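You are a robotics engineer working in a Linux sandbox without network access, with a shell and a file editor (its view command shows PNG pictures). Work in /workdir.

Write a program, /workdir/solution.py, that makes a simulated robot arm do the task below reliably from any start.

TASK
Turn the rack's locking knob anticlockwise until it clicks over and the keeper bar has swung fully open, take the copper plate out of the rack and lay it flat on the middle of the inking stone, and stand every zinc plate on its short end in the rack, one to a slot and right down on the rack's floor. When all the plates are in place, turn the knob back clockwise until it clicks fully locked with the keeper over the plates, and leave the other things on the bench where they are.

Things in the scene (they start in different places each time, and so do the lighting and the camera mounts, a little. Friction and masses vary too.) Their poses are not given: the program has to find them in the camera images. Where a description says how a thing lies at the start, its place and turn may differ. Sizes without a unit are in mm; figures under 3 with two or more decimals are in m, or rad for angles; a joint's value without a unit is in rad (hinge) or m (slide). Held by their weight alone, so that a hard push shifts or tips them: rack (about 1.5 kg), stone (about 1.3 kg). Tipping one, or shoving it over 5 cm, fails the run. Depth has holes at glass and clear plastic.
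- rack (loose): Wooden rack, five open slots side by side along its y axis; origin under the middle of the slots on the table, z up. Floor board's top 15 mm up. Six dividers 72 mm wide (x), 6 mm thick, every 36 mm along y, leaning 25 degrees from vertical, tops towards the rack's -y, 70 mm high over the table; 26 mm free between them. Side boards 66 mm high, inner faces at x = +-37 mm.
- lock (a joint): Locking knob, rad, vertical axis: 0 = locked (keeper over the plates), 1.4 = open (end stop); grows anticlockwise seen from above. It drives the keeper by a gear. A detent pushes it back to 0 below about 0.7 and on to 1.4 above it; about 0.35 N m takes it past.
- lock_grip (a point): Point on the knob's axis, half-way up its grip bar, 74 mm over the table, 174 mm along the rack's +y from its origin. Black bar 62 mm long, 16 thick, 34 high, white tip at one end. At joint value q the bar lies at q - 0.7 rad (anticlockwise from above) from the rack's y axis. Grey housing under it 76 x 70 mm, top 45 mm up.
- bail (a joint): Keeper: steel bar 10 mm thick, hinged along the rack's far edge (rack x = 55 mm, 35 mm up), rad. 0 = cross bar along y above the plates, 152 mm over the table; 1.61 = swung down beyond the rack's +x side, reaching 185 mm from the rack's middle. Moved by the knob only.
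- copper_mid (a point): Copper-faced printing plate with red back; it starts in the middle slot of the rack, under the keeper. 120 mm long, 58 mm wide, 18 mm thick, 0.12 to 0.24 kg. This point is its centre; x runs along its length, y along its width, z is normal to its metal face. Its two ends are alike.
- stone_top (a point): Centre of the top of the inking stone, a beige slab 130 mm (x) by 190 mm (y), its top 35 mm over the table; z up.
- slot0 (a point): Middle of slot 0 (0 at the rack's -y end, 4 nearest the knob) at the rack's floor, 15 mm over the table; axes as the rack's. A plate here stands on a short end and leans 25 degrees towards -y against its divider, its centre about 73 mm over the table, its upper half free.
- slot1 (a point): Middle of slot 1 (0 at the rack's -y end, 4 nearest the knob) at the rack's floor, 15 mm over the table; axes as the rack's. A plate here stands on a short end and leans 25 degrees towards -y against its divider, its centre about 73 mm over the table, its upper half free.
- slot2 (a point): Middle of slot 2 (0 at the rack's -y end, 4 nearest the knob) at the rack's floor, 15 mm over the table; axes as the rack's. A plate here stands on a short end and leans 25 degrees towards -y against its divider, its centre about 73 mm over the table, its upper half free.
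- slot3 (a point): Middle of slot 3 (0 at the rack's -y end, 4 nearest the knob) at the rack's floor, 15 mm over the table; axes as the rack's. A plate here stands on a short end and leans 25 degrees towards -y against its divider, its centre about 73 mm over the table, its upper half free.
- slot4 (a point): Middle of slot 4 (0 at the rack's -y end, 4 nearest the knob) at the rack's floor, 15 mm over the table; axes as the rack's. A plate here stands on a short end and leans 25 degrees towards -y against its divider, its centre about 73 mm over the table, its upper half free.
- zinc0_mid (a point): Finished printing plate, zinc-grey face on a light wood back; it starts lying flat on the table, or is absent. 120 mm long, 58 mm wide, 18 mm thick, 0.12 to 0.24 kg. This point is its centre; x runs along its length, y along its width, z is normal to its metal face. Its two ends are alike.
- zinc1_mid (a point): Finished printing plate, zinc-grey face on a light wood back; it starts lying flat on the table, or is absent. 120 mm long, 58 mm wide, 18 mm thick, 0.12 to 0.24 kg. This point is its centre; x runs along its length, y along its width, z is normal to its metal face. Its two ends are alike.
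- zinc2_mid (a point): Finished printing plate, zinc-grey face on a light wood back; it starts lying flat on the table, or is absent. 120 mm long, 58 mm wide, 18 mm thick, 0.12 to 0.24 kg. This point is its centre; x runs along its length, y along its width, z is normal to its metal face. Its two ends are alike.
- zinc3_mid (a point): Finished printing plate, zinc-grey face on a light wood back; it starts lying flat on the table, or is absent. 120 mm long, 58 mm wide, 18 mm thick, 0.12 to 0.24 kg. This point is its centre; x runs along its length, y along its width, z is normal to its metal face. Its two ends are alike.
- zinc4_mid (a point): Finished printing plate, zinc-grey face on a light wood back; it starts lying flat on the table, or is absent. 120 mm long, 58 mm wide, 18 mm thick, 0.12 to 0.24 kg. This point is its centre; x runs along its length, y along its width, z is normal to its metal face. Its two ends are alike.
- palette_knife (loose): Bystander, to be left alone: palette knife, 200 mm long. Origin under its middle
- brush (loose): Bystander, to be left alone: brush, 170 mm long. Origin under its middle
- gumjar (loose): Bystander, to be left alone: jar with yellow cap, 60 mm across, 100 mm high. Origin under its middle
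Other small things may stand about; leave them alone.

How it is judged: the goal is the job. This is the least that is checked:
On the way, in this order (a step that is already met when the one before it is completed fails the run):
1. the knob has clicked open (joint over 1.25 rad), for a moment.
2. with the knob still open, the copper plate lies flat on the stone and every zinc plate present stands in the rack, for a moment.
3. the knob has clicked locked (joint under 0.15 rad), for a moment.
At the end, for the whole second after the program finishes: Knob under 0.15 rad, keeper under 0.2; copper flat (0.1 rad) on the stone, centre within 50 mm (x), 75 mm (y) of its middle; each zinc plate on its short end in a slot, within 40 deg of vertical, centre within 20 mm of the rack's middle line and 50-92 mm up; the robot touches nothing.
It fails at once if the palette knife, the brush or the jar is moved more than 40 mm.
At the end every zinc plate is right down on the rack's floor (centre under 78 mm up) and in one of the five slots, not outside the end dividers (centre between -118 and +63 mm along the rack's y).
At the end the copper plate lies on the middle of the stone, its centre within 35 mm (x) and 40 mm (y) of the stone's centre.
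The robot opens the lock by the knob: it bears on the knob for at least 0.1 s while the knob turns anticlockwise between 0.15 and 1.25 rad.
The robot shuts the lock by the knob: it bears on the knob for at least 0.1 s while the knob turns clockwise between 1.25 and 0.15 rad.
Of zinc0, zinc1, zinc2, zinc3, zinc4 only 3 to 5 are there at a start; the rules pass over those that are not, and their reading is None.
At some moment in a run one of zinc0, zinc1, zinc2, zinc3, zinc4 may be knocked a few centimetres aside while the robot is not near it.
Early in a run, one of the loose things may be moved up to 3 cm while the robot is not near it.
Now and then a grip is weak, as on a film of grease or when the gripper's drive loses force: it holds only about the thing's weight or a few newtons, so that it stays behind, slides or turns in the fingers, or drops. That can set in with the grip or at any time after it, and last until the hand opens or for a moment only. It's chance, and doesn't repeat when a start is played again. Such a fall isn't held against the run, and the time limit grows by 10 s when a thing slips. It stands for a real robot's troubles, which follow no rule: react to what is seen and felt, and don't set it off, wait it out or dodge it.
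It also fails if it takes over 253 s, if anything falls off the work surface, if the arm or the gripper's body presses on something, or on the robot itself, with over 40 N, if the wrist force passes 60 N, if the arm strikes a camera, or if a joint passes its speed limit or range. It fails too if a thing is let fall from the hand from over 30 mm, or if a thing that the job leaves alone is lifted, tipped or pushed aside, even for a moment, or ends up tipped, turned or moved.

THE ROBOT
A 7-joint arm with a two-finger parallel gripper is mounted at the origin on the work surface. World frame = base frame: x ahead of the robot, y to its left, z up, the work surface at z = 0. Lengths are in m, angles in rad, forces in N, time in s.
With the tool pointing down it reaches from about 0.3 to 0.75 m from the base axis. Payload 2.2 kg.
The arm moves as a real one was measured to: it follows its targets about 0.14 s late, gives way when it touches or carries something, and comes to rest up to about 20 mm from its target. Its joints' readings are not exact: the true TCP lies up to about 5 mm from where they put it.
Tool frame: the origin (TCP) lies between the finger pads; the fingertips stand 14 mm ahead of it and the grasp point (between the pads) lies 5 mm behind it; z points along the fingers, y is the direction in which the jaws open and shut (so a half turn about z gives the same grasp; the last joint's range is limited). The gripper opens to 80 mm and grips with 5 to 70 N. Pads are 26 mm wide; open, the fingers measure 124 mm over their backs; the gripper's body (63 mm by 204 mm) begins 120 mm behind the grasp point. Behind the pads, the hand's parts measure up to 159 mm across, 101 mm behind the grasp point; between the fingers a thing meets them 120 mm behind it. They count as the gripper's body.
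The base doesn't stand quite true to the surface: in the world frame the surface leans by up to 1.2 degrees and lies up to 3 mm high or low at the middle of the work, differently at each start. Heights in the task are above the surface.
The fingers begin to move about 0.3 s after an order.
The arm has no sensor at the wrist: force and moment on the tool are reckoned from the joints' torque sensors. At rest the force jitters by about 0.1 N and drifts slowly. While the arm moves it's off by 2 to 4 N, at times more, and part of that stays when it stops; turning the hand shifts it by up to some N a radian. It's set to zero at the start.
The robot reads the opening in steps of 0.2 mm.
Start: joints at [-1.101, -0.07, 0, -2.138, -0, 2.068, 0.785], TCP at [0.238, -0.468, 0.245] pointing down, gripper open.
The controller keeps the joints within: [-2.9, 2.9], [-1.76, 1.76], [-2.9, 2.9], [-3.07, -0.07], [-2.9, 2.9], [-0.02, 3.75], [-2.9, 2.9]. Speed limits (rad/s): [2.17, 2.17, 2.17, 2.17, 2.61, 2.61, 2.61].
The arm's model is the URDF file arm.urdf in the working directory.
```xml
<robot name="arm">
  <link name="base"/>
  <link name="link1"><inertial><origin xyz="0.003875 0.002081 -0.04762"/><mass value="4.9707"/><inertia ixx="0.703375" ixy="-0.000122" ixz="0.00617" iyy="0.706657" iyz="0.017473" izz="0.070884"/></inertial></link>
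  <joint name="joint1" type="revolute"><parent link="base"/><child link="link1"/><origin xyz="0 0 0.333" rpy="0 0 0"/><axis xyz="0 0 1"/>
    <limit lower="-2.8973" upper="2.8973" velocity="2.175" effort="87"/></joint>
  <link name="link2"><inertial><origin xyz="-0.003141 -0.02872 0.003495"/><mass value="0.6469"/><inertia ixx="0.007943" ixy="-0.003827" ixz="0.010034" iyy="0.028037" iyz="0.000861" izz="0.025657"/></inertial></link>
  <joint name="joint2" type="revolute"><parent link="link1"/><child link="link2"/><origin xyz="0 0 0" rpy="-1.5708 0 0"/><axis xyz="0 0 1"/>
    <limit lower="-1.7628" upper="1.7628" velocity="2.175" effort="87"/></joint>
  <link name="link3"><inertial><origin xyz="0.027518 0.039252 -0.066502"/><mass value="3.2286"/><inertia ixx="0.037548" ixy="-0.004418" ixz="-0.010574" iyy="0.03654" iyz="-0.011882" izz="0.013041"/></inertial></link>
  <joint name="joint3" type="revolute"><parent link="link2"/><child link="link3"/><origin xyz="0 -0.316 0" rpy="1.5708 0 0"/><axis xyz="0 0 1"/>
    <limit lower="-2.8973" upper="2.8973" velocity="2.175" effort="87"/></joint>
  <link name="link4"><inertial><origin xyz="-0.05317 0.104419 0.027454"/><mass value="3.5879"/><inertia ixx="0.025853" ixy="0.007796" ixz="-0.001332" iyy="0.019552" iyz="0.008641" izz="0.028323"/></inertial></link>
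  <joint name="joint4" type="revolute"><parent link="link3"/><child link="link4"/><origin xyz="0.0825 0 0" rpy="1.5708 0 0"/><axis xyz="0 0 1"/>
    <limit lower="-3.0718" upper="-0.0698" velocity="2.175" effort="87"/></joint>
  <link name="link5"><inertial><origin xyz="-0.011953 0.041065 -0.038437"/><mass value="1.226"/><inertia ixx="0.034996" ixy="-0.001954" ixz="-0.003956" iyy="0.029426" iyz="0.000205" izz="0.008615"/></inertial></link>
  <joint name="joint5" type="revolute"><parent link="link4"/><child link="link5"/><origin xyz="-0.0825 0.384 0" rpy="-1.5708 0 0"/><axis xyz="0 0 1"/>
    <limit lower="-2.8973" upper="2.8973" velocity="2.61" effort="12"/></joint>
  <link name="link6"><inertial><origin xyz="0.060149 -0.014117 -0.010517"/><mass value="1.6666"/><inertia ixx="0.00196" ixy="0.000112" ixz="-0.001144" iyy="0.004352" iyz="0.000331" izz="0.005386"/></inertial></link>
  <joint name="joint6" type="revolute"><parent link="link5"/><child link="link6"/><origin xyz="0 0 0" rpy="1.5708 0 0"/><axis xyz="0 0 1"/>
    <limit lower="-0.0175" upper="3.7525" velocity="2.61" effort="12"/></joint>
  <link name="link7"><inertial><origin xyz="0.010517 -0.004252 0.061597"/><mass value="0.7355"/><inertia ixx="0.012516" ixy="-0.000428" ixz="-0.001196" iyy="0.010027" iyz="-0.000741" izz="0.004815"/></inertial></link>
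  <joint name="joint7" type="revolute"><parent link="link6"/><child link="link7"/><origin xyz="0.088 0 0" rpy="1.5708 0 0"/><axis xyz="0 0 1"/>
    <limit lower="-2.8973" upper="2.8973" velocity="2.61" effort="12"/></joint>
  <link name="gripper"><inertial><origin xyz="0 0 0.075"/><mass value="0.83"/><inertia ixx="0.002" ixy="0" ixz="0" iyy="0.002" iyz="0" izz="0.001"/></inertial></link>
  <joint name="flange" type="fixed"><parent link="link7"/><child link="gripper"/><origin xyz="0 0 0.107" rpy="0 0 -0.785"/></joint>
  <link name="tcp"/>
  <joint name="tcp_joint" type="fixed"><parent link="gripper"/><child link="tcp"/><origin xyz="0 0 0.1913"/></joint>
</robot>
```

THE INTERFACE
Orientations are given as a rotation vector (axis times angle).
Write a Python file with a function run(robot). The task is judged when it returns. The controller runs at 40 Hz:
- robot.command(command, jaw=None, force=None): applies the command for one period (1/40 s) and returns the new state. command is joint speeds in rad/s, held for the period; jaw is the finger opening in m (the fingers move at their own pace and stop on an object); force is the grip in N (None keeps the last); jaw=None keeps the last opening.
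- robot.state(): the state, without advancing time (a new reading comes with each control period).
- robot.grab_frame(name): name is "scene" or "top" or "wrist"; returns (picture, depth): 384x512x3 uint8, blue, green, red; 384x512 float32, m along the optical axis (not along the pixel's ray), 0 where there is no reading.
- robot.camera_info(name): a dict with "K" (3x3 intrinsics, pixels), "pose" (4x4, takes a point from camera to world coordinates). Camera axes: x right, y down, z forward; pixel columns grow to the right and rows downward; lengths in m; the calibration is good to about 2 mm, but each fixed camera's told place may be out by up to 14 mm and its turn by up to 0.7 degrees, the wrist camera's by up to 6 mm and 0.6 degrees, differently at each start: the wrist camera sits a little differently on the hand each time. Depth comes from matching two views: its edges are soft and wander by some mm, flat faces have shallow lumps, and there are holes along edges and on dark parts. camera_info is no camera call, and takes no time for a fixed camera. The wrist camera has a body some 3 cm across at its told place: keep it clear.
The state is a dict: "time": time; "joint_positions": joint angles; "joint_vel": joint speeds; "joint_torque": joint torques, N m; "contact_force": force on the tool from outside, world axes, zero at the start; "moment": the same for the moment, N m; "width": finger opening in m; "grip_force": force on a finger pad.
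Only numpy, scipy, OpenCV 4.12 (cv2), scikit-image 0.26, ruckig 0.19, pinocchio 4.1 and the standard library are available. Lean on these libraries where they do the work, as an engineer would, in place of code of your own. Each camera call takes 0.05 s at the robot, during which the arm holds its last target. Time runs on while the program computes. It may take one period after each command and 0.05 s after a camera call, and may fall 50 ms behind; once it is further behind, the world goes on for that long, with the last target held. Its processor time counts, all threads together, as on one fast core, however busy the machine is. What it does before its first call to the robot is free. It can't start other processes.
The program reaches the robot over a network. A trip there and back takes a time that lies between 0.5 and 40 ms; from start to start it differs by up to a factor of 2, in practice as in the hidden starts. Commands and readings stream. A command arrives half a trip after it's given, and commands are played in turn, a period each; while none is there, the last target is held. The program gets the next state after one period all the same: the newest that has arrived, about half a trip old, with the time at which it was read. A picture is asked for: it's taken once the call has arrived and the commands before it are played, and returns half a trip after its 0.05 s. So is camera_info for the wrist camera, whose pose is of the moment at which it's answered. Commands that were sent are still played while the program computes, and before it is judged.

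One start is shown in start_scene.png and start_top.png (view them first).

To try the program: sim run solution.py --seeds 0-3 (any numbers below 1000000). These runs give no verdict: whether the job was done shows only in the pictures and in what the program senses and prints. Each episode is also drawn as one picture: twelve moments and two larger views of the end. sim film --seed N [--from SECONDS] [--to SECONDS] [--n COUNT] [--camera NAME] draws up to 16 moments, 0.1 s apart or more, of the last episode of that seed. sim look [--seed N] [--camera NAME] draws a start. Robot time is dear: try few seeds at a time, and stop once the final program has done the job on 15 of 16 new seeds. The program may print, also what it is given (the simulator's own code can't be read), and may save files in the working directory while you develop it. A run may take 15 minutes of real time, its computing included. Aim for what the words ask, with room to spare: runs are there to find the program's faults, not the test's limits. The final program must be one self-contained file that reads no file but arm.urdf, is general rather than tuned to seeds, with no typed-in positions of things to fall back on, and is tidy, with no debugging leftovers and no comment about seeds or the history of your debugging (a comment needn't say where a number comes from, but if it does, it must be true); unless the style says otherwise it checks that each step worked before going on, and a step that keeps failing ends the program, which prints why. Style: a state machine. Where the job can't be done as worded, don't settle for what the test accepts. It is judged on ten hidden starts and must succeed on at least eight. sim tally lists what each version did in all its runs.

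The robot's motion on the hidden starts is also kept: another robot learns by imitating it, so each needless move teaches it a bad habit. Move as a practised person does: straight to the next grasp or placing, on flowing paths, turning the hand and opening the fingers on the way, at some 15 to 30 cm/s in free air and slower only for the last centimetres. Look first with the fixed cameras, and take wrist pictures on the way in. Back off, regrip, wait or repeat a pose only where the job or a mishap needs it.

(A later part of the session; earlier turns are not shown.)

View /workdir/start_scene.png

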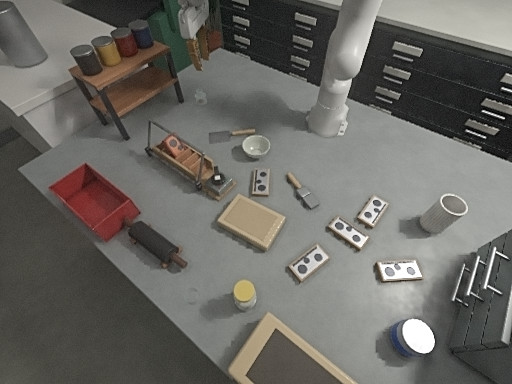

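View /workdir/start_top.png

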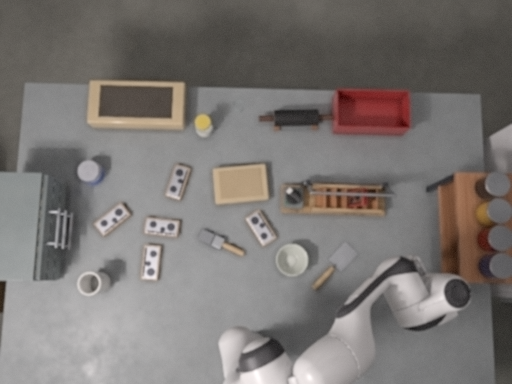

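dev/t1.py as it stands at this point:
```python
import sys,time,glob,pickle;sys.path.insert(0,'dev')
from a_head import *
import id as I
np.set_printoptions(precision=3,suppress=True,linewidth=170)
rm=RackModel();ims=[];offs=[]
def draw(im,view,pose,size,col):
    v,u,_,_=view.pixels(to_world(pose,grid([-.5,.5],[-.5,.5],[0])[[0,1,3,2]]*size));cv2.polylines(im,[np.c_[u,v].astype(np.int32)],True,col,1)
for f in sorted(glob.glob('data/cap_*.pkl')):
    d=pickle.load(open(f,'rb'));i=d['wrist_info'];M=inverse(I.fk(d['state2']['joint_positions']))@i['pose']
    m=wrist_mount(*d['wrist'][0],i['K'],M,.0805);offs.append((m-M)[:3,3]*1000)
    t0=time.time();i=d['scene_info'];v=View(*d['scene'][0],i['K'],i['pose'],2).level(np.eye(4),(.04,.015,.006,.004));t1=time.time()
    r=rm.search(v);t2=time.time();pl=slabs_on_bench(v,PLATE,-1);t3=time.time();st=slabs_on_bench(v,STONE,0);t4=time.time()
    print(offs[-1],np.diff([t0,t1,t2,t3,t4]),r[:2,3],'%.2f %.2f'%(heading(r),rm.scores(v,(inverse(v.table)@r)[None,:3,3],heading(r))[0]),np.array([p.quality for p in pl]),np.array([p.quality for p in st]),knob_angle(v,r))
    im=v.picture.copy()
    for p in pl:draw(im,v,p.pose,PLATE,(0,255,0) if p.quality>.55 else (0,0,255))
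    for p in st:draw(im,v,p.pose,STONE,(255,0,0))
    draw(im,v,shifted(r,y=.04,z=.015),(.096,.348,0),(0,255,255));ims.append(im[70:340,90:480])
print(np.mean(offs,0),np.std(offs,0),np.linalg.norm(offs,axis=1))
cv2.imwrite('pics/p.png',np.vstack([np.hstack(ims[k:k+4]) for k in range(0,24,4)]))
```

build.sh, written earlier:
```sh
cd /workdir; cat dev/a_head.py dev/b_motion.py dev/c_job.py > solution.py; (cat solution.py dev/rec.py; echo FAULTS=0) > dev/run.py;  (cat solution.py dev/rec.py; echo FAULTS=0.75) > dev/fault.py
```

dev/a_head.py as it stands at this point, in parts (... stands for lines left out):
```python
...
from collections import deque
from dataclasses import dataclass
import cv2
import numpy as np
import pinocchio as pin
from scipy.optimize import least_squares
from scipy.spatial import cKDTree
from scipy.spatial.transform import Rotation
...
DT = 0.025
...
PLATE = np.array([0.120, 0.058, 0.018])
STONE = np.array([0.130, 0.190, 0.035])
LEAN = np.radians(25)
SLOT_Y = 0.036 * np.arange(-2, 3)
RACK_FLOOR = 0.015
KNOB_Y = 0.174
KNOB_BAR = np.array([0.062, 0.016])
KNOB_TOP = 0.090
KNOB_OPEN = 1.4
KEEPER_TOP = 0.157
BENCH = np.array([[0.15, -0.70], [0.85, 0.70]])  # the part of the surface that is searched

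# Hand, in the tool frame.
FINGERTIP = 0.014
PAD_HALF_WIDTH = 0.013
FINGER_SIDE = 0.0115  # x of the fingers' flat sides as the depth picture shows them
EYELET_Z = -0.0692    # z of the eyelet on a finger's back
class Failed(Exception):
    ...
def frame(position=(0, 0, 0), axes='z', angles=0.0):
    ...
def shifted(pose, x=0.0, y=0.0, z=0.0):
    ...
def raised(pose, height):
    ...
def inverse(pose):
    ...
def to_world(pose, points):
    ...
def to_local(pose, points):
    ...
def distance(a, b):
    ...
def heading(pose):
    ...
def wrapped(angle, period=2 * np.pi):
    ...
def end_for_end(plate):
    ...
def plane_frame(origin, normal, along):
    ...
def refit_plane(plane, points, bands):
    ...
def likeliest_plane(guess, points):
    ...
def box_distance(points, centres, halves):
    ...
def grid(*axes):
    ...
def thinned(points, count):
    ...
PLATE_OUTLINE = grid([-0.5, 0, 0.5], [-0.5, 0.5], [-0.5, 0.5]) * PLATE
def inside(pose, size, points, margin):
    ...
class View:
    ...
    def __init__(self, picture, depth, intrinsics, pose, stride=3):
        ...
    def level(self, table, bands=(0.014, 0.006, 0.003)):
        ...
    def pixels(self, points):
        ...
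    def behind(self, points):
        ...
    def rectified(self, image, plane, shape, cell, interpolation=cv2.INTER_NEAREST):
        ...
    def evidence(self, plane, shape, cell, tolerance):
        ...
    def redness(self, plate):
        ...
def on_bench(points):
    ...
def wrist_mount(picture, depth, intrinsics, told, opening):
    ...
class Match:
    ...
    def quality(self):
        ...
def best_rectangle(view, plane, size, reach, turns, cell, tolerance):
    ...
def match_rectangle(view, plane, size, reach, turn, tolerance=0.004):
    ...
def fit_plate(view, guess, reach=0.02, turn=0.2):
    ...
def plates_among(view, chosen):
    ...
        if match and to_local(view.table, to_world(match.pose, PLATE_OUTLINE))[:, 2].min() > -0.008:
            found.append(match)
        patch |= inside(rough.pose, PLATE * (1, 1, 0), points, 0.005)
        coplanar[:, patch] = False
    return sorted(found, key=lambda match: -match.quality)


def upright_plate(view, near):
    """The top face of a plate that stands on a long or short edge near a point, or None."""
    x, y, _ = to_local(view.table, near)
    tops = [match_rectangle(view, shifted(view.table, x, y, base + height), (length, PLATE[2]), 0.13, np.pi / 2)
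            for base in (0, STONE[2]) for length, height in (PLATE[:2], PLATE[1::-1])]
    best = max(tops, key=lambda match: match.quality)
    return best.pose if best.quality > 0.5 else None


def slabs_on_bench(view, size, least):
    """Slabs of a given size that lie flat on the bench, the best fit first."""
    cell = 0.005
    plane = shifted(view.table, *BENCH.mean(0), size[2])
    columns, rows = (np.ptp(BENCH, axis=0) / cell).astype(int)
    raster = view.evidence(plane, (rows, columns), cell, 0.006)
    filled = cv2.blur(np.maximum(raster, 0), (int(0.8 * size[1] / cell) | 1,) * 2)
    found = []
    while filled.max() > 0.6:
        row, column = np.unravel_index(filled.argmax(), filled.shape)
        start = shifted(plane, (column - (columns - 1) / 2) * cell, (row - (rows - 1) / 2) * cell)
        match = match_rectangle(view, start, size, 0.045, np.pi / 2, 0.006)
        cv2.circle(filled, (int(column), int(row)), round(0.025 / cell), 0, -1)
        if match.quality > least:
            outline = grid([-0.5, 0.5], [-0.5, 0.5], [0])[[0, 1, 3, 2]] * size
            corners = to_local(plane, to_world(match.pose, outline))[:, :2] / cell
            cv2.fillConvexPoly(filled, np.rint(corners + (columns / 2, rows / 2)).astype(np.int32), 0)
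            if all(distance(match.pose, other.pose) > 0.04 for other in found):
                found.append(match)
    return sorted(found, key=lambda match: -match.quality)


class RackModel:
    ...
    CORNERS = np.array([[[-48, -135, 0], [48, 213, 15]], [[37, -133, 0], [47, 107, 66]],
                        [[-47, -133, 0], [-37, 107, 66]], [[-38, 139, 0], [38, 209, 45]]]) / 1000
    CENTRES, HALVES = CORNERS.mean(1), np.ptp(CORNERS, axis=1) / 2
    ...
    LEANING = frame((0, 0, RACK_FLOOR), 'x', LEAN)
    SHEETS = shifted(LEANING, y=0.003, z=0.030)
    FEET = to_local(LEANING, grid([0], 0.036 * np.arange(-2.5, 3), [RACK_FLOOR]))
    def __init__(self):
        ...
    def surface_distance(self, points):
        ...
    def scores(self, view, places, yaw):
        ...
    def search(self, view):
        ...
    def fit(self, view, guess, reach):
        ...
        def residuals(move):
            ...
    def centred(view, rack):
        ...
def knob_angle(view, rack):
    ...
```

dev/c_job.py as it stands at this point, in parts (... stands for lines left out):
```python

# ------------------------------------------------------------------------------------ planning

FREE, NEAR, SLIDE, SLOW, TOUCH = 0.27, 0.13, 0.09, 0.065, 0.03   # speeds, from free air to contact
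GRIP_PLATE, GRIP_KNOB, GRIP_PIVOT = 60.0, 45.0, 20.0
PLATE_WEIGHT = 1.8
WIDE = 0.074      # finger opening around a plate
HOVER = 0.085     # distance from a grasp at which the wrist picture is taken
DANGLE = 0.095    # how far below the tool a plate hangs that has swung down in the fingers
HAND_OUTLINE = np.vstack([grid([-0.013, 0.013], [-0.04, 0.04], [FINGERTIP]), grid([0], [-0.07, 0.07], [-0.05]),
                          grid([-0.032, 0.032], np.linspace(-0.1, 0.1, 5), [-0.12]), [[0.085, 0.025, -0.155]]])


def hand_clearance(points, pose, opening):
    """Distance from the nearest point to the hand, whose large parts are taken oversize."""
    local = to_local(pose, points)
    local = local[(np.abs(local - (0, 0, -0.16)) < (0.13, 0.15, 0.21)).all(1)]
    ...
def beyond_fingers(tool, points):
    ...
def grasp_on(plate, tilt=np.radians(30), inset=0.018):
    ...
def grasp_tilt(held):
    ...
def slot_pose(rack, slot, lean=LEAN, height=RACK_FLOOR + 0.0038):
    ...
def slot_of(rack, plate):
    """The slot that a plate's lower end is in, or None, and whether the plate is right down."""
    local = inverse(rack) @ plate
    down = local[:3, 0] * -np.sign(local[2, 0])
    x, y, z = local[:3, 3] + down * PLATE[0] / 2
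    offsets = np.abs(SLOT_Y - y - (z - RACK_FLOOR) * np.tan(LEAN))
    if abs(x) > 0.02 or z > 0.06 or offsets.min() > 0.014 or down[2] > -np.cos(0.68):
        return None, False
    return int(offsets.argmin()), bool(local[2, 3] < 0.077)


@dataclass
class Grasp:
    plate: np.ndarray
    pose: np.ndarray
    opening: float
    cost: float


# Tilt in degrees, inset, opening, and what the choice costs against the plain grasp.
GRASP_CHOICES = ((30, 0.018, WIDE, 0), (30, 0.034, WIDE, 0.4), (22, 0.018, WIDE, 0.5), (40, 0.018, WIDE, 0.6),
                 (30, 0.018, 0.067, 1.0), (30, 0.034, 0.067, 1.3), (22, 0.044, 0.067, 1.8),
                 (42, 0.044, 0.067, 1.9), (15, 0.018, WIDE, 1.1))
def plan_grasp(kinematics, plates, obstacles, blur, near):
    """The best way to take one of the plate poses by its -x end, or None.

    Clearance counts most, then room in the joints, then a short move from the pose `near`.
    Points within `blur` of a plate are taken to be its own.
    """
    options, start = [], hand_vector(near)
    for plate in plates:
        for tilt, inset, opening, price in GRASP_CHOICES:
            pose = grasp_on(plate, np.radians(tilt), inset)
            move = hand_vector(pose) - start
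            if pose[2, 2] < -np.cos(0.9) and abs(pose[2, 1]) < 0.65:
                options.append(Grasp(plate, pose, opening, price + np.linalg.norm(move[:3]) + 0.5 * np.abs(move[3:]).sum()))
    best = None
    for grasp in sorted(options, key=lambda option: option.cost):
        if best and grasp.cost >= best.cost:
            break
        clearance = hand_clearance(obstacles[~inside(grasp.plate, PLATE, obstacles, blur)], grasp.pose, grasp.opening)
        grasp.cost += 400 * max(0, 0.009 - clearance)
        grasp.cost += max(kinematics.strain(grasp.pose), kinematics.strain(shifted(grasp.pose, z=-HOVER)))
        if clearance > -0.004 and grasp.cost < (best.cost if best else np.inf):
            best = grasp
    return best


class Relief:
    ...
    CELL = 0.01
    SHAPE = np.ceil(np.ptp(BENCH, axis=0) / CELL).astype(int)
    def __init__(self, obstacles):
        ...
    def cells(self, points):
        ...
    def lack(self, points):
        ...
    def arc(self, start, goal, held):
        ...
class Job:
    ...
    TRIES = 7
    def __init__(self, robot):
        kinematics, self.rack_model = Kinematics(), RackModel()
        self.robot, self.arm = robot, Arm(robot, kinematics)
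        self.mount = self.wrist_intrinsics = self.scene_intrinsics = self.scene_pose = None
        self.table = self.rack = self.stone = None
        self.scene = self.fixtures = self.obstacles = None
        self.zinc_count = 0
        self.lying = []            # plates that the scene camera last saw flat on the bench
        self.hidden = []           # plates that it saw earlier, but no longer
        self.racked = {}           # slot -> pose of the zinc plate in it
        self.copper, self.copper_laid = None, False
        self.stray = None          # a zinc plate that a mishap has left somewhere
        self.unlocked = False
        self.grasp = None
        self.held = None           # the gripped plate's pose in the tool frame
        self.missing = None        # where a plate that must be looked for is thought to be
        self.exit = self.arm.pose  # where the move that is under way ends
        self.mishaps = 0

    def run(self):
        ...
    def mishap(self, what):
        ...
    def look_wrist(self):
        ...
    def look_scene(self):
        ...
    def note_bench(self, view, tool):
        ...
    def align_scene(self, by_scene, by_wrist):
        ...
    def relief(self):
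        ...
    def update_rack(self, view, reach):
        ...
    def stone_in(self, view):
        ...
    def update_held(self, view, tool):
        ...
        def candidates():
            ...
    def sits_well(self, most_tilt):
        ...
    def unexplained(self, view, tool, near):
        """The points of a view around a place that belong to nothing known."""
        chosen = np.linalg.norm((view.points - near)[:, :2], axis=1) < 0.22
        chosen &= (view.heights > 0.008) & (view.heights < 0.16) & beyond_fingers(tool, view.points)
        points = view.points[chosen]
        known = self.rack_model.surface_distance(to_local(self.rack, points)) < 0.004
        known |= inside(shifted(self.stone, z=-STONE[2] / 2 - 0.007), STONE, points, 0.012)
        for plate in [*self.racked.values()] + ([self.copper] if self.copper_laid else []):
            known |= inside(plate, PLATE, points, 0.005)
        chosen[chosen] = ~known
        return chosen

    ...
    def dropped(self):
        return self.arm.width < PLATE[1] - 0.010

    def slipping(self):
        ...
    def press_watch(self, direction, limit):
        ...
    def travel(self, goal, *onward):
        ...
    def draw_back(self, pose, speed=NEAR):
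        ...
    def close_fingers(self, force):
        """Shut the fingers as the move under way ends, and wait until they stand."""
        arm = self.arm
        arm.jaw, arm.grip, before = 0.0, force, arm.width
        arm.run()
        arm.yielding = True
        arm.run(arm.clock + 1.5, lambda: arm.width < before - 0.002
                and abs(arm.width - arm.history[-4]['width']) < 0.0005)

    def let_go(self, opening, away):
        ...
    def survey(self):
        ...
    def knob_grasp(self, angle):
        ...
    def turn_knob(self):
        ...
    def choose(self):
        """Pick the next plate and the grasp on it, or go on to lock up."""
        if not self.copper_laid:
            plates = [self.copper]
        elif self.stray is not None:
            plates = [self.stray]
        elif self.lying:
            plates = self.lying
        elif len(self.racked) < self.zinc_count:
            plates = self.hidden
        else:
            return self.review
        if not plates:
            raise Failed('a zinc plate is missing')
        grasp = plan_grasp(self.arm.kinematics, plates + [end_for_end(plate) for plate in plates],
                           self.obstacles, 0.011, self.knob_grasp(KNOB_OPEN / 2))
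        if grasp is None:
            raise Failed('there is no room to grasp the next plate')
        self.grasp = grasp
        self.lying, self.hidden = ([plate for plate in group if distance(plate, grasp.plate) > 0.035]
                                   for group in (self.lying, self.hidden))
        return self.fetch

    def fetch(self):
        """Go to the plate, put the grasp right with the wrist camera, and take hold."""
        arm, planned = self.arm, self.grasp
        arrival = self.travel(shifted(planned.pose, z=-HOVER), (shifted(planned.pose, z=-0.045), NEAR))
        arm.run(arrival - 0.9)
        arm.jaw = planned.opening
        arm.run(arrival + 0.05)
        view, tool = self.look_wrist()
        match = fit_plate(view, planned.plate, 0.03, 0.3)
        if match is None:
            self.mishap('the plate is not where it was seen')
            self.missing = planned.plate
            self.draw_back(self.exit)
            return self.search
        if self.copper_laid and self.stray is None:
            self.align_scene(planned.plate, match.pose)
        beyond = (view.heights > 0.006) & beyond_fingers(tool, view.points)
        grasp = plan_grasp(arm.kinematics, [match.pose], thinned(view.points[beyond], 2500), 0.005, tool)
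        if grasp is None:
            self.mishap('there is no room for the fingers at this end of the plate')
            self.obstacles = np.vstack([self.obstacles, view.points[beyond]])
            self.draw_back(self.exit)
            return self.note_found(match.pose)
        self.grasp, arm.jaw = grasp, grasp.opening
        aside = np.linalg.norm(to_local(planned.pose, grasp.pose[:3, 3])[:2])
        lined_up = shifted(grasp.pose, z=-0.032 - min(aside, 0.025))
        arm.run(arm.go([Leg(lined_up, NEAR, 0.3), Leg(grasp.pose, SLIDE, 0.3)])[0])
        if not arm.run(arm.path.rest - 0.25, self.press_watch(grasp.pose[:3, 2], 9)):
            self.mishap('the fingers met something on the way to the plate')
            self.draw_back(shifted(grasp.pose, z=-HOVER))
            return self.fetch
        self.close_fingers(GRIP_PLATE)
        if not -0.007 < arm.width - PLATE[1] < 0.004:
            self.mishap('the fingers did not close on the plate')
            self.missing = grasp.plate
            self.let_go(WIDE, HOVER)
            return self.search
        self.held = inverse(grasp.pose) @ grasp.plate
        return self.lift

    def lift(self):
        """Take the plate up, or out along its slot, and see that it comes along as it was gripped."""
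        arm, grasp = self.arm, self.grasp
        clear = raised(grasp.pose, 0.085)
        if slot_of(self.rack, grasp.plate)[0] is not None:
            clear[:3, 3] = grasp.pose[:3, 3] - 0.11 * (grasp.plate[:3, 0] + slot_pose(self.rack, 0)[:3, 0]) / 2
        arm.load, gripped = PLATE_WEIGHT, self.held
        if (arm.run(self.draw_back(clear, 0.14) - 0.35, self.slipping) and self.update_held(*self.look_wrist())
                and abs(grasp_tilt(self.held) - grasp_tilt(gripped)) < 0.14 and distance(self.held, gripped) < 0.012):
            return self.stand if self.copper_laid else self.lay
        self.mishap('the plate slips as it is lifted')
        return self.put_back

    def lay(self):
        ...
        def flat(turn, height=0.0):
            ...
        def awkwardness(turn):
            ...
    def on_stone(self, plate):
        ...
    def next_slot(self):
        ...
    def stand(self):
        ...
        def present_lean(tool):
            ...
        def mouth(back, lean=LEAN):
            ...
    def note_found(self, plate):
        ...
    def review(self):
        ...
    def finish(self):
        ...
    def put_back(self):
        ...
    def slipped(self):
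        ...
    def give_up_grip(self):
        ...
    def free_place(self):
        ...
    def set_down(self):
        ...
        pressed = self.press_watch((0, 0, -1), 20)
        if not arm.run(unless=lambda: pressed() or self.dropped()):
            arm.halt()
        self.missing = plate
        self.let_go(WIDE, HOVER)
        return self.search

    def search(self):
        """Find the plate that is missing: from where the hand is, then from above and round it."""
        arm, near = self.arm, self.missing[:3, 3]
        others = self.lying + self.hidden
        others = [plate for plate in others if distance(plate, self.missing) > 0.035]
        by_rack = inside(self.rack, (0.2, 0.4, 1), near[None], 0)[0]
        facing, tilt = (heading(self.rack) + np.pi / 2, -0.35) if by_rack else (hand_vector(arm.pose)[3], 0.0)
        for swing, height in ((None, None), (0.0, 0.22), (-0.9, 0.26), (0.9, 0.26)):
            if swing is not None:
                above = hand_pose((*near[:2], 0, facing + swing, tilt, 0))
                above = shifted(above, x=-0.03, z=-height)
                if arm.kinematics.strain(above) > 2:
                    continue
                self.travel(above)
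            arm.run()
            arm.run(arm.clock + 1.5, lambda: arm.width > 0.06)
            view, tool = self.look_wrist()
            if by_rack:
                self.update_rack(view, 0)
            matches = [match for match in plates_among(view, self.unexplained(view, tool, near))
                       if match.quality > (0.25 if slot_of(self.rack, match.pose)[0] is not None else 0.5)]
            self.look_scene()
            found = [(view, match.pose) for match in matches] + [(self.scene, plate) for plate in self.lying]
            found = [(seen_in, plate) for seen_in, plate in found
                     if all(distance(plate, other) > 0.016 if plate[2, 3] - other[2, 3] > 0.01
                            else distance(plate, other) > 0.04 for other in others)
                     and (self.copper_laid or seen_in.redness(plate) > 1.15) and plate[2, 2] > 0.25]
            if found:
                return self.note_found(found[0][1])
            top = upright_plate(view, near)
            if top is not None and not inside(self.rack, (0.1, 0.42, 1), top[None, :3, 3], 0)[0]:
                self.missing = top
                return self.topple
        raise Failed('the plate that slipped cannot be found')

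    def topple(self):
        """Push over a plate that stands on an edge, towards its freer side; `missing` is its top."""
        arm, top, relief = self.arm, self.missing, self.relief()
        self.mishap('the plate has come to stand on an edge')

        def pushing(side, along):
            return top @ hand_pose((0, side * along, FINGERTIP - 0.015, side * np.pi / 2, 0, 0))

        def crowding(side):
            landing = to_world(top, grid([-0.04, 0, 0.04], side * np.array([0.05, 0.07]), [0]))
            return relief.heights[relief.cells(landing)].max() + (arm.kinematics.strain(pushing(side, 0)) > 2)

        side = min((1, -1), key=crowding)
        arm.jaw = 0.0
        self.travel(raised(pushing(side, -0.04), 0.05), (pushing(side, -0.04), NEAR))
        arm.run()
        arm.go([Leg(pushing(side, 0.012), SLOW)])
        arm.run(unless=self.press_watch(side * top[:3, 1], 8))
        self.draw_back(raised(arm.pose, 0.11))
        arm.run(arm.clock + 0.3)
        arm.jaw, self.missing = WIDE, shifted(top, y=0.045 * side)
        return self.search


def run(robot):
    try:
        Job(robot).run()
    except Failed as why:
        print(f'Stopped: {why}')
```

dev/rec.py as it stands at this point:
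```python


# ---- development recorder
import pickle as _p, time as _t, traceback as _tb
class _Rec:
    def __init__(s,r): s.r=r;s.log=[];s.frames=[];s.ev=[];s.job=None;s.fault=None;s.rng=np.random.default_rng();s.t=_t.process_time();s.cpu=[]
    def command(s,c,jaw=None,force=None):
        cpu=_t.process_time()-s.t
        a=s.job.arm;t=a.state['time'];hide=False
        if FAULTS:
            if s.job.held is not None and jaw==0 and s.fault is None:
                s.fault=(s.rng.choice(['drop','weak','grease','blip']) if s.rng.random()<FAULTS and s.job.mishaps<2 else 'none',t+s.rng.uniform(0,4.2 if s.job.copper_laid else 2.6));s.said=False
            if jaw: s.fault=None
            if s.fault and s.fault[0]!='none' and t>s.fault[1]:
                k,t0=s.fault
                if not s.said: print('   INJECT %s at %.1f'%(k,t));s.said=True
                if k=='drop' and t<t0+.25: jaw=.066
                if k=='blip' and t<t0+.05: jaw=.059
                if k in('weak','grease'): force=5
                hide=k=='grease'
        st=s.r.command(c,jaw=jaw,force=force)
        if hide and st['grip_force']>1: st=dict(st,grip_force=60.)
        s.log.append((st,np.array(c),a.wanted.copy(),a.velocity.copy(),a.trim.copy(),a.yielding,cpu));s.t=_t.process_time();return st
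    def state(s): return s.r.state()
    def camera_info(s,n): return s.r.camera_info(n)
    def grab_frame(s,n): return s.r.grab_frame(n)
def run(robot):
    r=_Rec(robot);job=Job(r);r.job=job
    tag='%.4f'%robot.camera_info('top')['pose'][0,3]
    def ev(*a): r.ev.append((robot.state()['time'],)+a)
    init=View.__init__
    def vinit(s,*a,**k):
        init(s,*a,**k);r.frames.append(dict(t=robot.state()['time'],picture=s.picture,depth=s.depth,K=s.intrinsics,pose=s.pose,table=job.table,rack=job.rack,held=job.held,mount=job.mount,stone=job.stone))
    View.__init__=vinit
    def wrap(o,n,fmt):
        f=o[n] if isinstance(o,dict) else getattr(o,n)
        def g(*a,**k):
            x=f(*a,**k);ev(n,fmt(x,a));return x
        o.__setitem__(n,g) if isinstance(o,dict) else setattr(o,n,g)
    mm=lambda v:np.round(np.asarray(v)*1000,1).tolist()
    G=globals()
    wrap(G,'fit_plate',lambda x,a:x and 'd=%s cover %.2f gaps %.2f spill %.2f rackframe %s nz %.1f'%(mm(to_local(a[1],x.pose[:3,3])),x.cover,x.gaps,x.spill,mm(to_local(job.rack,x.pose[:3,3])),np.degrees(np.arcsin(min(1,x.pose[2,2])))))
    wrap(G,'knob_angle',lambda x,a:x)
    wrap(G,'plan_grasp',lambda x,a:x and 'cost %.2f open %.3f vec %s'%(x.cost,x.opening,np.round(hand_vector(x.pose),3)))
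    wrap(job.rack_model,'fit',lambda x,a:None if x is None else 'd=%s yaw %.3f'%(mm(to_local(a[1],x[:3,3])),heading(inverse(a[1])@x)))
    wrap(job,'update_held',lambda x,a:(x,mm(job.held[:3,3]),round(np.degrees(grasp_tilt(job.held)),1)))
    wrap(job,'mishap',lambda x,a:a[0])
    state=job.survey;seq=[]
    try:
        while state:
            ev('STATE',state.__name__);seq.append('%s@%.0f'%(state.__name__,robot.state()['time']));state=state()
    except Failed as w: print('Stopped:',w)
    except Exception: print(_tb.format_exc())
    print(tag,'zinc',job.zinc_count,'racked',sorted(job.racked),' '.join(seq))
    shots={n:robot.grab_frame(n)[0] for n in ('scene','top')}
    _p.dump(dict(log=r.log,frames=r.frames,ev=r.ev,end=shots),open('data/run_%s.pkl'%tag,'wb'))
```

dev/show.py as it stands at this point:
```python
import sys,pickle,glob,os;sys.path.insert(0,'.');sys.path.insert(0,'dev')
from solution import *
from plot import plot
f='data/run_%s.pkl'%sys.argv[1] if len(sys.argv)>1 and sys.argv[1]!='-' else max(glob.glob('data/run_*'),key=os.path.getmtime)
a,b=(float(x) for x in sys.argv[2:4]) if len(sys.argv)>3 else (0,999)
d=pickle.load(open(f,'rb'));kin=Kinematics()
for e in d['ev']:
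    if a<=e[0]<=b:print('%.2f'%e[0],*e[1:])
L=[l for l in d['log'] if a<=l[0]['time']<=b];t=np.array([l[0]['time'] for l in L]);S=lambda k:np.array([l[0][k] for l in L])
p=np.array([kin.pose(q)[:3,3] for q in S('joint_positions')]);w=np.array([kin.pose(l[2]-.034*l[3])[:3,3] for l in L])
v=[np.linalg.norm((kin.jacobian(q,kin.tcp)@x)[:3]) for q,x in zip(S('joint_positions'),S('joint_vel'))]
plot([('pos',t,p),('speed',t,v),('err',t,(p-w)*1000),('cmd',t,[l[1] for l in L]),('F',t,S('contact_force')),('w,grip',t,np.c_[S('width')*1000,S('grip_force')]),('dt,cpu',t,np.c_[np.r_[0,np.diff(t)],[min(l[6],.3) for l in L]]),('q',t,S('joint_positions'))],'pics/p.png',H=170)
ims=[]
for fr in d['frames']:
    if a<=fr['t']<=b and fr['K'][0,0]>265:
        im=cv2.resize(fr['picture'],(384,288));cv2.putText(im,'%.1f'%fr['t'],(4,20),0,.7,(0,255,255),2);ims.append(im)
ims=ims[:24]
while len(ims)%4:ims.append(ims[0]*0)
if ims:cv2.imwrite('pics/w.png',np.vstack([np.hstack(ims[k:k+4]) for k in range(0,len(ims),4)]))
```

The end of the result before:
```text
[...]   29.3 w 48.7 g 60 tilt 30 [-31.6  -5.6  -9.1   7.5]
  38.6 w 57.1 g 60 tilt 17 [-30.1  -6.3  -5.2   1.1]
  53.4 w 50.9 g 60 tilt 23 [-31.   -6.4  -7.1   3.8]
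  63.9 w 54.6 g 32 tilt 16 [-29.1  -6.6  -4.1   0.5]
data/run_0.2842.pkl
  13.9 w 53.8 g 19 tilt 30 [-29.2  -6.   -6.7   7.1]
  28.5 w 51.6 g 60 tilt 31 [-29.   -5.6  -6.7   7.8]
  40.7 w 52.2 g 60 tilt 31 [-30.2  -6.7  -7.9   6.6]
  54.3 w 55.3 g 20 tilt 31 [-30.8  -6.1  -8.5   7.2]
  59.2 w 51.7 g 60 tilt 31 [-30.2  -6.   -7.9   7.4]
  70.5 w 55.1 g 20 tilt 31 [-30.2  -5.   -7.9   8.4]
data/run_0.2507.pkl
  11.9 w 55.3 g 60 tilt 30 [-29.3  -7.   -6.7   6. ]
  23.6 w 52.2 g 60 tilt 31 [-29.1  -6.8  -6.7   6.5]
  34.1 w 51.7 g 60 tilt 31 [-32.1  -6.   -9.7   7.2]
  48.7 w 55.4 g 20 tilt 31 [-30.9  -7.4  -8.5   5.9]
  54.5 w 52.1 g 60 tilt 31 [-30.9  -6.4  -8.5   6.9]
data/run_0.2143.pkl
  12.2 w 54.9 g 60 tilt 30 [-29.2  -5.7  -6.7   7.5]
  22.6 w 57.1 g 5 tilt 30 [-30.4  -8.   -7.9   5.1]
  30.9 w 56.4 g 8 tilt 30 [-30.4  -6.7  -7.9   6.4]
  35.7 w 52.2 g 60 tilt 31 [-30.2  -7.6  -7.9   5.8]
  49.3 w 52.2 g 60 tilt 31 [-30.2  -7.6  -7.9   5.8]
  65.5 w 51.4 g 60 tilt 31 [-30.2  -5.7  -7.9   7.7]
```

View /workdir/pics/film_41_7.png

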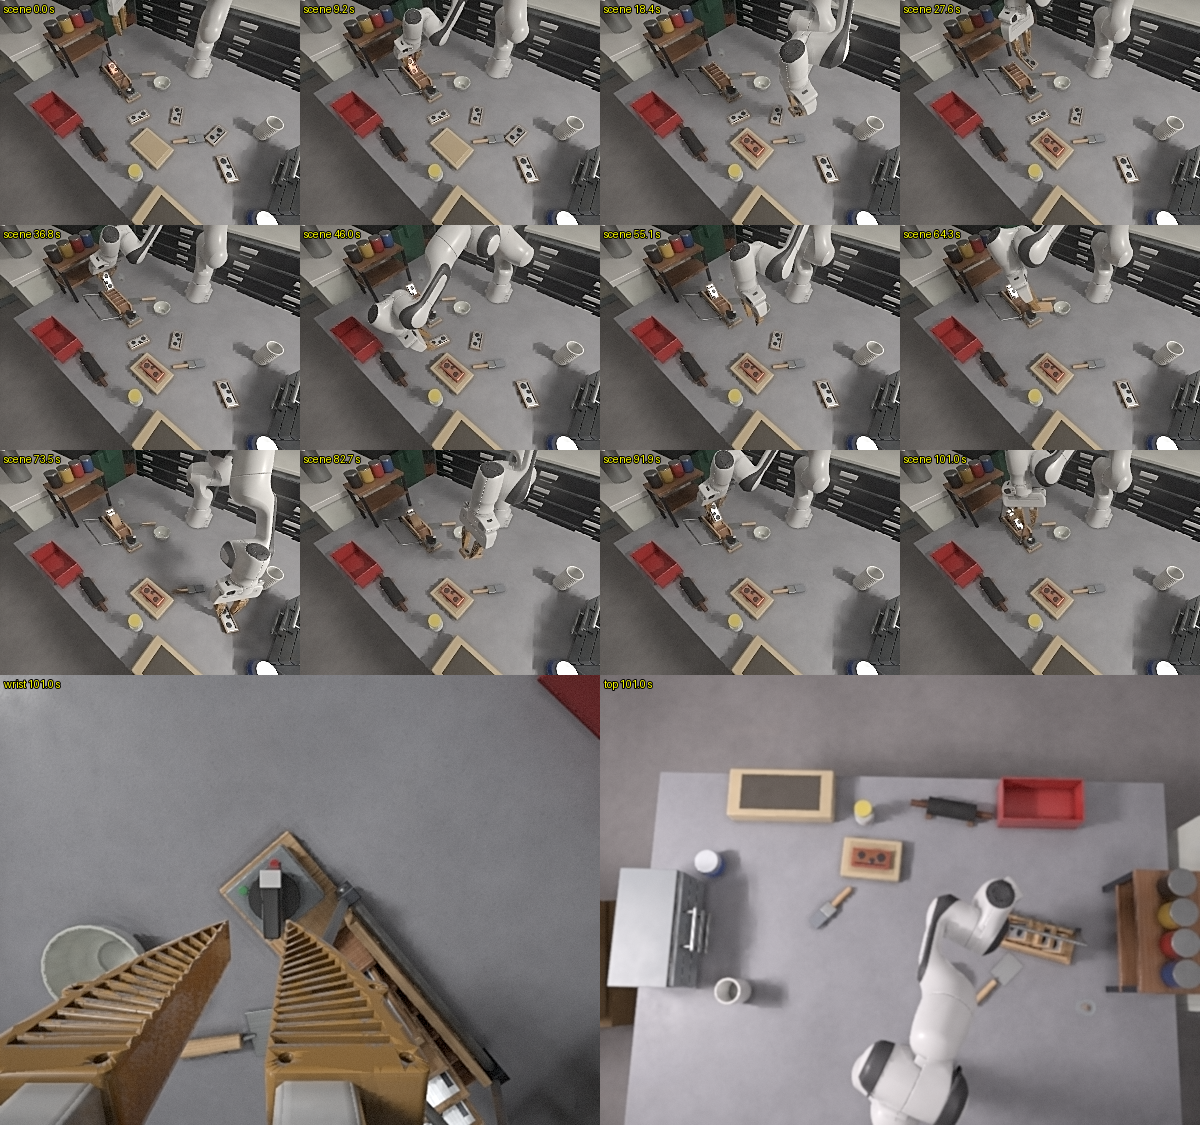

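```bash
cd /workdir; python - <<'E'
p='dev/a_head.py';s=open(p).read()
a=s.index("def upright_plate(");b=s.index("def slabs_on_bench(")
s=s[:a]+'''def plate_on_edge(view, chosen):
    """A plate that stands on a long edge, found by its narrow top among chosen points, or None."""
    points = thinned(view.points[chosen & (view.heights > 0.045) & (view.normals[:, 2] > 0.7)], 300)
    for _ in range(3):
        if len(points) < 12:
            break
        tree = cKDTree(points)
        ridge = points[max(tree.query_ball_point(points, 0.045), key=len)]
        along = np.linalg.svd(ridge - ridge.mean(0), full_matrices=False)[2][0]
        up = (0, 0, 1) - along * along[2]
        top = plane_frame(ridge.mean(0), up / np.linalg.norm(up), along)
        match = match_rectangle(view, top, PLATE[::2], 0.04, 0.3, 0.005)
        if match.quality > 0.4:
            return match.pose @ frame((0, 0, -PLATE[1] / 2), 'x', np.pi / 2)
        points = points[np.linalg.norm(points - ridge.mean(0), axis=1) > 0.05]
    return None


'''+s[b:]
s=s.replace("BENCH = np.array([[0.15, -0.70], [0.85, 0.70]])","BENCH = np.array([[0.15, -0.78], [0.85, 0.78]])")
open(p,'w').write(s)

p='dev/c_job.py';s=open(p).read()
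def rep(a,b):
    global s
    assert s.count(a)==1,(a,s.count(a));s=s.replace(a,b)
rep("= 60.0, 45.0, 20.0","= 50.0, 45.0, 20.0")
rep("[[0.085, 0.025, -0.155]]])","[[0.085, 0.025, -0.155]],\n                          grid([-0.06, 0.06], [-0.06, 0.06], [-0.28])])")
rep("(15, 0.018, WIDE, 1.1))","(15, 0.018, WIDE, 1.1), (55, 0.018, WIDE, 2.5))")
rep('''        clearance = hand_clearance(obstacles[~inside(grasp.plate, PLATE, obstacles, blur)], grasp.pose, grasp.opening)
        grasp.cost += 400 * max(0, 0.009 - clearance)
        grasp.cost += max(kinematics.strain(grasp.pose), kinematics.strain(shifted(grasp.pose, z=-HOVER)))
''','''        others = obstacles[~inside(grasp.plate, PLATE, obstacles, blur)]
        poses = grasp.pose, shifted(grasp.pose, z=-HOVER)
        clearance = min(hand_clearance(others, pose, grasp.opening) for pose in poses)
        grasp.cost += 400 * max(0, 0.009 - clearance) + max(map(kinematics.strain, poses))
''')
rep("self.arm.width < PLATE[1] - 0.010","self.arm.width < self.gripped_at - 0.008")
rep("        self.grasp = None\n","        self.grasp, self.gripped_at = None, 0.0\n")
rep('''                and abs(arm.width - arm.history[-4]['width']) < 0.0005)
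''','''                and abs(arm.width - arm.history[-4]['width']) < 0.0005)
        self.gripped_at = arm.width
''')
rep("if not -0.007 < arm.width - PLATE[1] < 0.004:","if not -SQUEEZE < arm.width - PLATE[1] < 0.004:")
rep("WIDE = 0.074 ","SQUEEZE = 0.013   # the most that the soft fingers give on a plate\nWIDE = 0.074 ")
rep('''        if grasp is None:
            raise Failed('there is no room to grasp the next plate')
''','''        if grasp is None and abs(plates[0][2, 1]) > 0.6:
            self.missing = plates[0]
            return self.tip_over
        if grasp is None:
            raise Failed('there is no room to grasp the next plate')
''')
rep('''        lined_up = shifted(grasp.pose, z=-0.032 - min(aside, 0.025))
''','''        if aside > 0.022:
            self.mishap('the plate lies well off from where it was seen')
            self.draw_back(shifted(grasp.pose, z=-HOVER))
            return self.fetch
        lined_up = shifted(grasp.pose, z=-0.032 - aside)
''')
rep('''        clear = raised(grasp.pose, 0.085)
        if slot_of(self.rack, grasp.plate)[0] is not None:
            clear[:3, 3] = grasp.pose[:3, 3] - 0.11 * (grasp.plate[:3, 0] + slot_pose(self.rack, 0)[:3, 0]) / 2
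        arm.load, gripped = PLATE_WEIGHT, self.held
        if (arm.run(self.draw_back(clear, 0.14) - 0.35, self.slipping) and self.update_held(*self.look_wrist())
                and abs''','''        clear = raised(grasp.pose, 0.085)
        if grasp.plate[2, 0] < -0.7:
            clear[:3, 3] = grasp.pose[:3, 3] - 0.1 * grasp.plate[:3, 0] + (0, 0, 0.011)
        arm.load, gripped, snagged = PLATE_WEIGHT, self.held, self.press_watch((0, 0, 1), 11)
        if (arm.run(self.draw_back(clear, 0.14) - 0.35, lambda: self.slipping() or snagged())
                and self.update_held(*self.look_wrist())
                and abs''')
rep("self.mishap('the plate slips as it is lifted')","self.mishap('the plate slips or snags as it is lifted')")
rep('''            known |= inside(plate, PLATE, points, 0.005)
''','''            known |= inside(plate, PLATE, points, 0.005)
        known |= cKDTree(self.fixtures).query(points)[0] < 0.015
''')
a=s.index("    def search(self):");b=s.index("def run(robot):\n    try")
s=s[:a]+'''    def search(self):
        """Find the plate that is missing: from where the hand is, then from above and round it."""
        arm, near = self.arm, self.missing[:3, 3]
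        others = [plate for plate in self.lying + self.hidden if distance(plate, self.missing) > 0.035]
        by_rack = inside(self.rack, (0.2, 0.4, 1), near[None], 0)[0]
        facing = heading(self.rack) + np.pi / 2 if by_rack else hand_vector(arm.pose)[3]
        viewpoints = [shifted(hand_pose((*near[:2], 0.03, facing + swing, tilt, 0)), x=-0.03, z=-0.2)
                      for swing, tilt in ((0, -0.3 * by_rack), (0.9, -0.35), (-0.9, -0.35), (0, 0.45))]

        def is_new(plate):
            return np.linalg.norm(plate[:3, 3] - near) < 0.35 and not any(
                inside(other, (0.08, 0.08, 0.022), plate[None, :3, 3], 0)[0] for other in others)

        for viewpoint in [None] + [pose for pose in viewpoints if arm.kinematics.strain(pose) < 2]:
            if viewpoint is not None:
                self.travel(viewpoint)
            arm.run()
            arm.run(arm.clock + 1.5, lambda: arm.width > PLATE[1])
            view, tool = self.look_wrist()
            self.look_scene()
            if by_rack:
                self.update_rack(view, 0)
            unknown = self.unexplained(view, tool, near)
            seen = [(view, match.pose) for match in plates_among(view, unknown)
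                    if match.quality > (0.5 if slot_of(self.rack, match.pose)[0] is None else 0.3)]
            for source, plate in seen + [(self.scene, plate) for plate in self.lying]:
                if is_new(plate) and (self.copper_laid or source.redness(plate) > 1.15):
                    self.obstacles = np.vstack([self.obstacles, thinned(view.points[unknown], 1500)])
                    return self.note_found(plate)
            plate = plate_on_edge(view, unknown)
            if plate is not None:
                return self.note_found(plate)
        raise Failed('the plate that slipped cannot be found')

    def tip_over(self):
        """Take a plate that stands on a long edge by its thickness, and let it down flat in a free place."""
        arm, opening = self.arm, 0.042
        self.mishap('the plate has come to stand on an edge')
        plate = self.missing if self.missing[2, 1] > 0 else self.missing @ POINTING_DOWN
        others = self.obstacles[~inside(plate, PLATE, self.obstacles, 0.011)]

        def awkwardness(pose, width):
            return (400 * max(0, 0.009 - hand_clearance(others, pose, width)) + arm.kinematics.strain(pose)
                    + 0.2 * abs(hand_vector(pose)[3] - hand_vector(arm.pose)[3]))

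        pinches = [plate @ frame((along, 0.02, 0), 'XZ', (np.pi / 2, turn))
                   for along in (0, -0.025, 0.025) for turn in (0, np.pi)]
        pinch = min(pinches, key=lambda pose: awkwardness(pose, opening))
        if hand_clearance(others, pinch, opening) < -0.004:
            raise Failed('there is no room to grasp the plate that stands on its edge')
        arm.jaw = opening
        arm.run(self.travel(shifted(pinch, z=-0.07), (pinch, SLIDE)) + 0.3)
        if not arm.run(arm.path.rest - 0.25, self.press_watch(pinch[:3, 2], 9)):
            self.draw_back(shifted(pinch, z=-HOVER))
            arm.jaw = WIDE
            return self.search
        self.close_fingers(GRIP_PLATE)
        if arm.width > PLATE[2] / 2:
            self.missing = self.free_place()
            self.held, arm.load = inverse(pinch) @ plate, PLATE_WEIGHT
            ends = (np.eye(4), end_for_end(np.eye(4)))
            leaning = min((self.missing @ end @ frame((0, 0, 0.019), 'x', np.radians(roll)) @ inverse(self.held)
                           for end in ends for roll in (55, 125)), key=lambda pose: awkwardness(pose, WIDE))
            arm.run(self.draw_back(raised(pinch, 0.08)) - 0.3)
            if not arm.run(self.travel(raised(leaning, 0.06), (leaning, SLOW)) + 0.3, self.dropped):
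                return self.give_up_grip
            if not arm.run(unless=self.press_watch((0, 0, -1), 7)):
                arm.halt()
        arm.run(self.let_go(opening, HOVER) - 0.2)
        arm.jaw = WIDE
        return self.search


'''+s[b:]
open(p,'w').write(s)

s=open('dev/rec.py').read()
s=s.replace("picture=s.picture,depth=s.depth,","picture=s.picture,depth=s.depth,").replace("    _p.dump(dict(","    for f in r.frames: f['picture']=cv2.imencode('.jpg',f['picture'])[1];f['depth']=cv2.imencode('.png',(f['depth']*1e4).astype(np.uint16))[1]\n    _p.dump(dict(")
s=s.replace("s.rng.choice(['drop','weak','grease','blip'])","s.rng.choice(['drop','drop','drop','grease','blip'])").replace("t+s.rng.uniform(0,4.2 if s.job.copper_laid else 2.6)","t+s.rng.uniform(*((1.2,3.8) if s.job.copper_laid else (.3,2.2)))")
open('dev/rec.py','w').write(s)
s=open('dev/show.py').read()
s=s.replace("cv2.resize(fr['picture']","cv2.resize(cv2.imdecode(fr['picture'],1)")
open('dev/show.py','w').write(s)
E
sh dev/build.sh; rm data/run_*; OMP_NUM_THREADS=1 python dev/t1.py | tail -28 | cut -c25-140 | head -8; time sim run dev/fault.py --seeds 9-12
```

```text
0.014 0.103 0.093 0.02 ] [ 0.505 -0.309] -0.32 0.33 [ 0.82   0.813  0.8    0.23   0.06  -0.094 -0.21 ] [0.794] 0.085
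0.013 0.097 0.067 0.019] [ 0.432 -0.326] -0.12 0.37 [0.867 0.86  0.828 0.295 0.223 0.083] [0.801] None
0.013 0.089 0.077 0.021] [ 0.447 -0.328] 0.02 0.42 [ 0.846  0.804  0.799  0.325  0.163 -0.111 -0.12 ] [0.823] None
0.011 0.094 0.059 0.019] [ 0.398 -0.353] 0.02 0.39 [ 0.881  0.834  0.803  0.269  0.165 -0.224] [0.793] None
0.014 0.086 0.092 0.019] [ 0.481 -0.389] -0.01 0.33 [ 0.86   0.844  0.827  0.814  0.758  0.298  0.074 -0.276] [0.727
0.013 0.104 0.07  0.02 ] [ 0.502 -0.394] -0.31 0.36 [ 0.855  0.826  0.794  0.792  0.065 -0.27 ] [0.759] 0.0299999999
19 0.103 0.072 0.017] [ 0.424 -0.354] -0.04 0.39 [0.843 0.805 0.802 0.796 0.78  0.146 0.093] [0.727] None
0.014 0.108 0.1   0.023] [ 0.567 -0.261] 0.06 0.46 [ 0.841  0.834  0.813  0.798  0.738  0.266  0.038 -0.063] [0.763]
seed 9: ran (63.91 s, 1.39 s of it while the program computed)
  peaks (forces smoothed over 0.04 s; joint_speed as a share of its limit): {'wrist_N': 5.62, 'joint_speed': 0.76}
  printed:
       INJECT blip at 27.3
       INJECT drop at 37.2
    37.6 s: the plate slips in the fingers
       INJECT grease at 44.8
    0.2794 zinc 4 racked [1, 2, 3, 4] survey@0 turn_knob@1 choose@7 fetch@7 lift@10 lay@10 choose@14 fetch@14 lift@17 stand@17 choose@22 fetch@22 lift@25 stand@26 choose@32 fetch@32 lift@36 stand@36 slipped@38 set_down@38 give_up_grip@38 search@38 choose@39 fetch@39 lift@42 stand@43 choose@48 fetch@48 lift@51 stand@52 choose@56 review@56 turn_knob@56 finish@62
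seed 10: ran (69.47 s, 1.8 s of it while the program computed)
  peaks (forces smoothed over 0.04 s; joint_speed as a share of its limit): {'wrist_N': 16.58, 'joint_speed': 0.76}
  printed:
       INJECT grease at 10.9
    16.5 s: the plate lies well off from where it was seen
       INJECT drop at 21.5
    22.3 s: the plate has dropped
       INJECT drop at 36.3
    36.6 s: the plate slips in the fingers
    41.7 s: the fingers did not close on the plate
       INJECT drop at 59.2
    0.3017 zinc 3 racked [2, 3, 4] survey@0 turn_knob@1 choose@7 fetch@7 lift@10 lay@11 choose@15 fetch@15 fetch@16 lift@19 stand@19 slipped@22 give_up_grip@22 search@22 choose@23 fetch@23 lift@26 stand@27 choose@31 fetch@31 lift@35 stand@35 slipped@37 set_down@37 give_up_grip@37 search@37 choose@38 fetch@38 search@43 choose@44 fetch@44 lift@46 stand@47 choose@51 fetch@51 lift@56 stand@56 choose@61 review@61 turn_knob@61 finish@67
seed 11: ran (74.63 s, 1.76 s of it while the program computed)
  peaks (forces smoothed over 0.04 s; joint_speed as a share of its limit): {'wrist_N': 5.94, 'joint_speed': 0.75}
  printed:
       INJECT drop at 11.6
    11.9 s: the plate slips in the fingers
    15.7 s: the plate lies well off from where it was seen
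       INJECT drop at 27.2
       INJECT blip at 36.3
       INJECT grease at 54.7
    0.2289 zinc 5 racked [0, 1, 2, 3, 4] survey@0 turn_knob@1 choose@7 fetch@7 lift@10 lay@11 slipped@12 set_down@12 give_up_grip@12 search@12 choose@15 fetch@15 fetch@16 lift@18 lay@18 choose@21 fetch@21 lift@24 stand@25 choose@29 fetch@29 lift@33 stand@33 choose@39 fetch@39 lift@43 stand@43 choose@49 fetch@49 lift@52 stand@53 choose@57 fetch@57 lift@61 stand@61 choose@67 review@67 turn_knob@67 finish@73
seed 12: stopped at 24.91 s: the arm or the gripper's body pressed on something with over 40 N (arm wrist2 on stock_c5) (24.91 s, 1.23 s of it while the program computed)
  peaks (forces smoothed over 0.04 s; joint_speed as a share of its limit): {'wrist_N': 15.58, 'joint_speed': 0.68}
  printed:
       INJECT grease at 11.7
       INJECT drop at 20.0
    22.2 s: the plate does not stand right down in its slot
seed 9 drawn, picture: /workdir/pics/film_45_9.png
seed 10 drawn, picture: /workdir/pics/film_45_10.png
seed 11 drawn, picture: /workdir/pics/film_45_11.png
seed 12 drawn, picture: /workdir/pics/film_45_12.png
4 run

real	3m20.953s
user	0m0.032s
sys	0m0.019s
```

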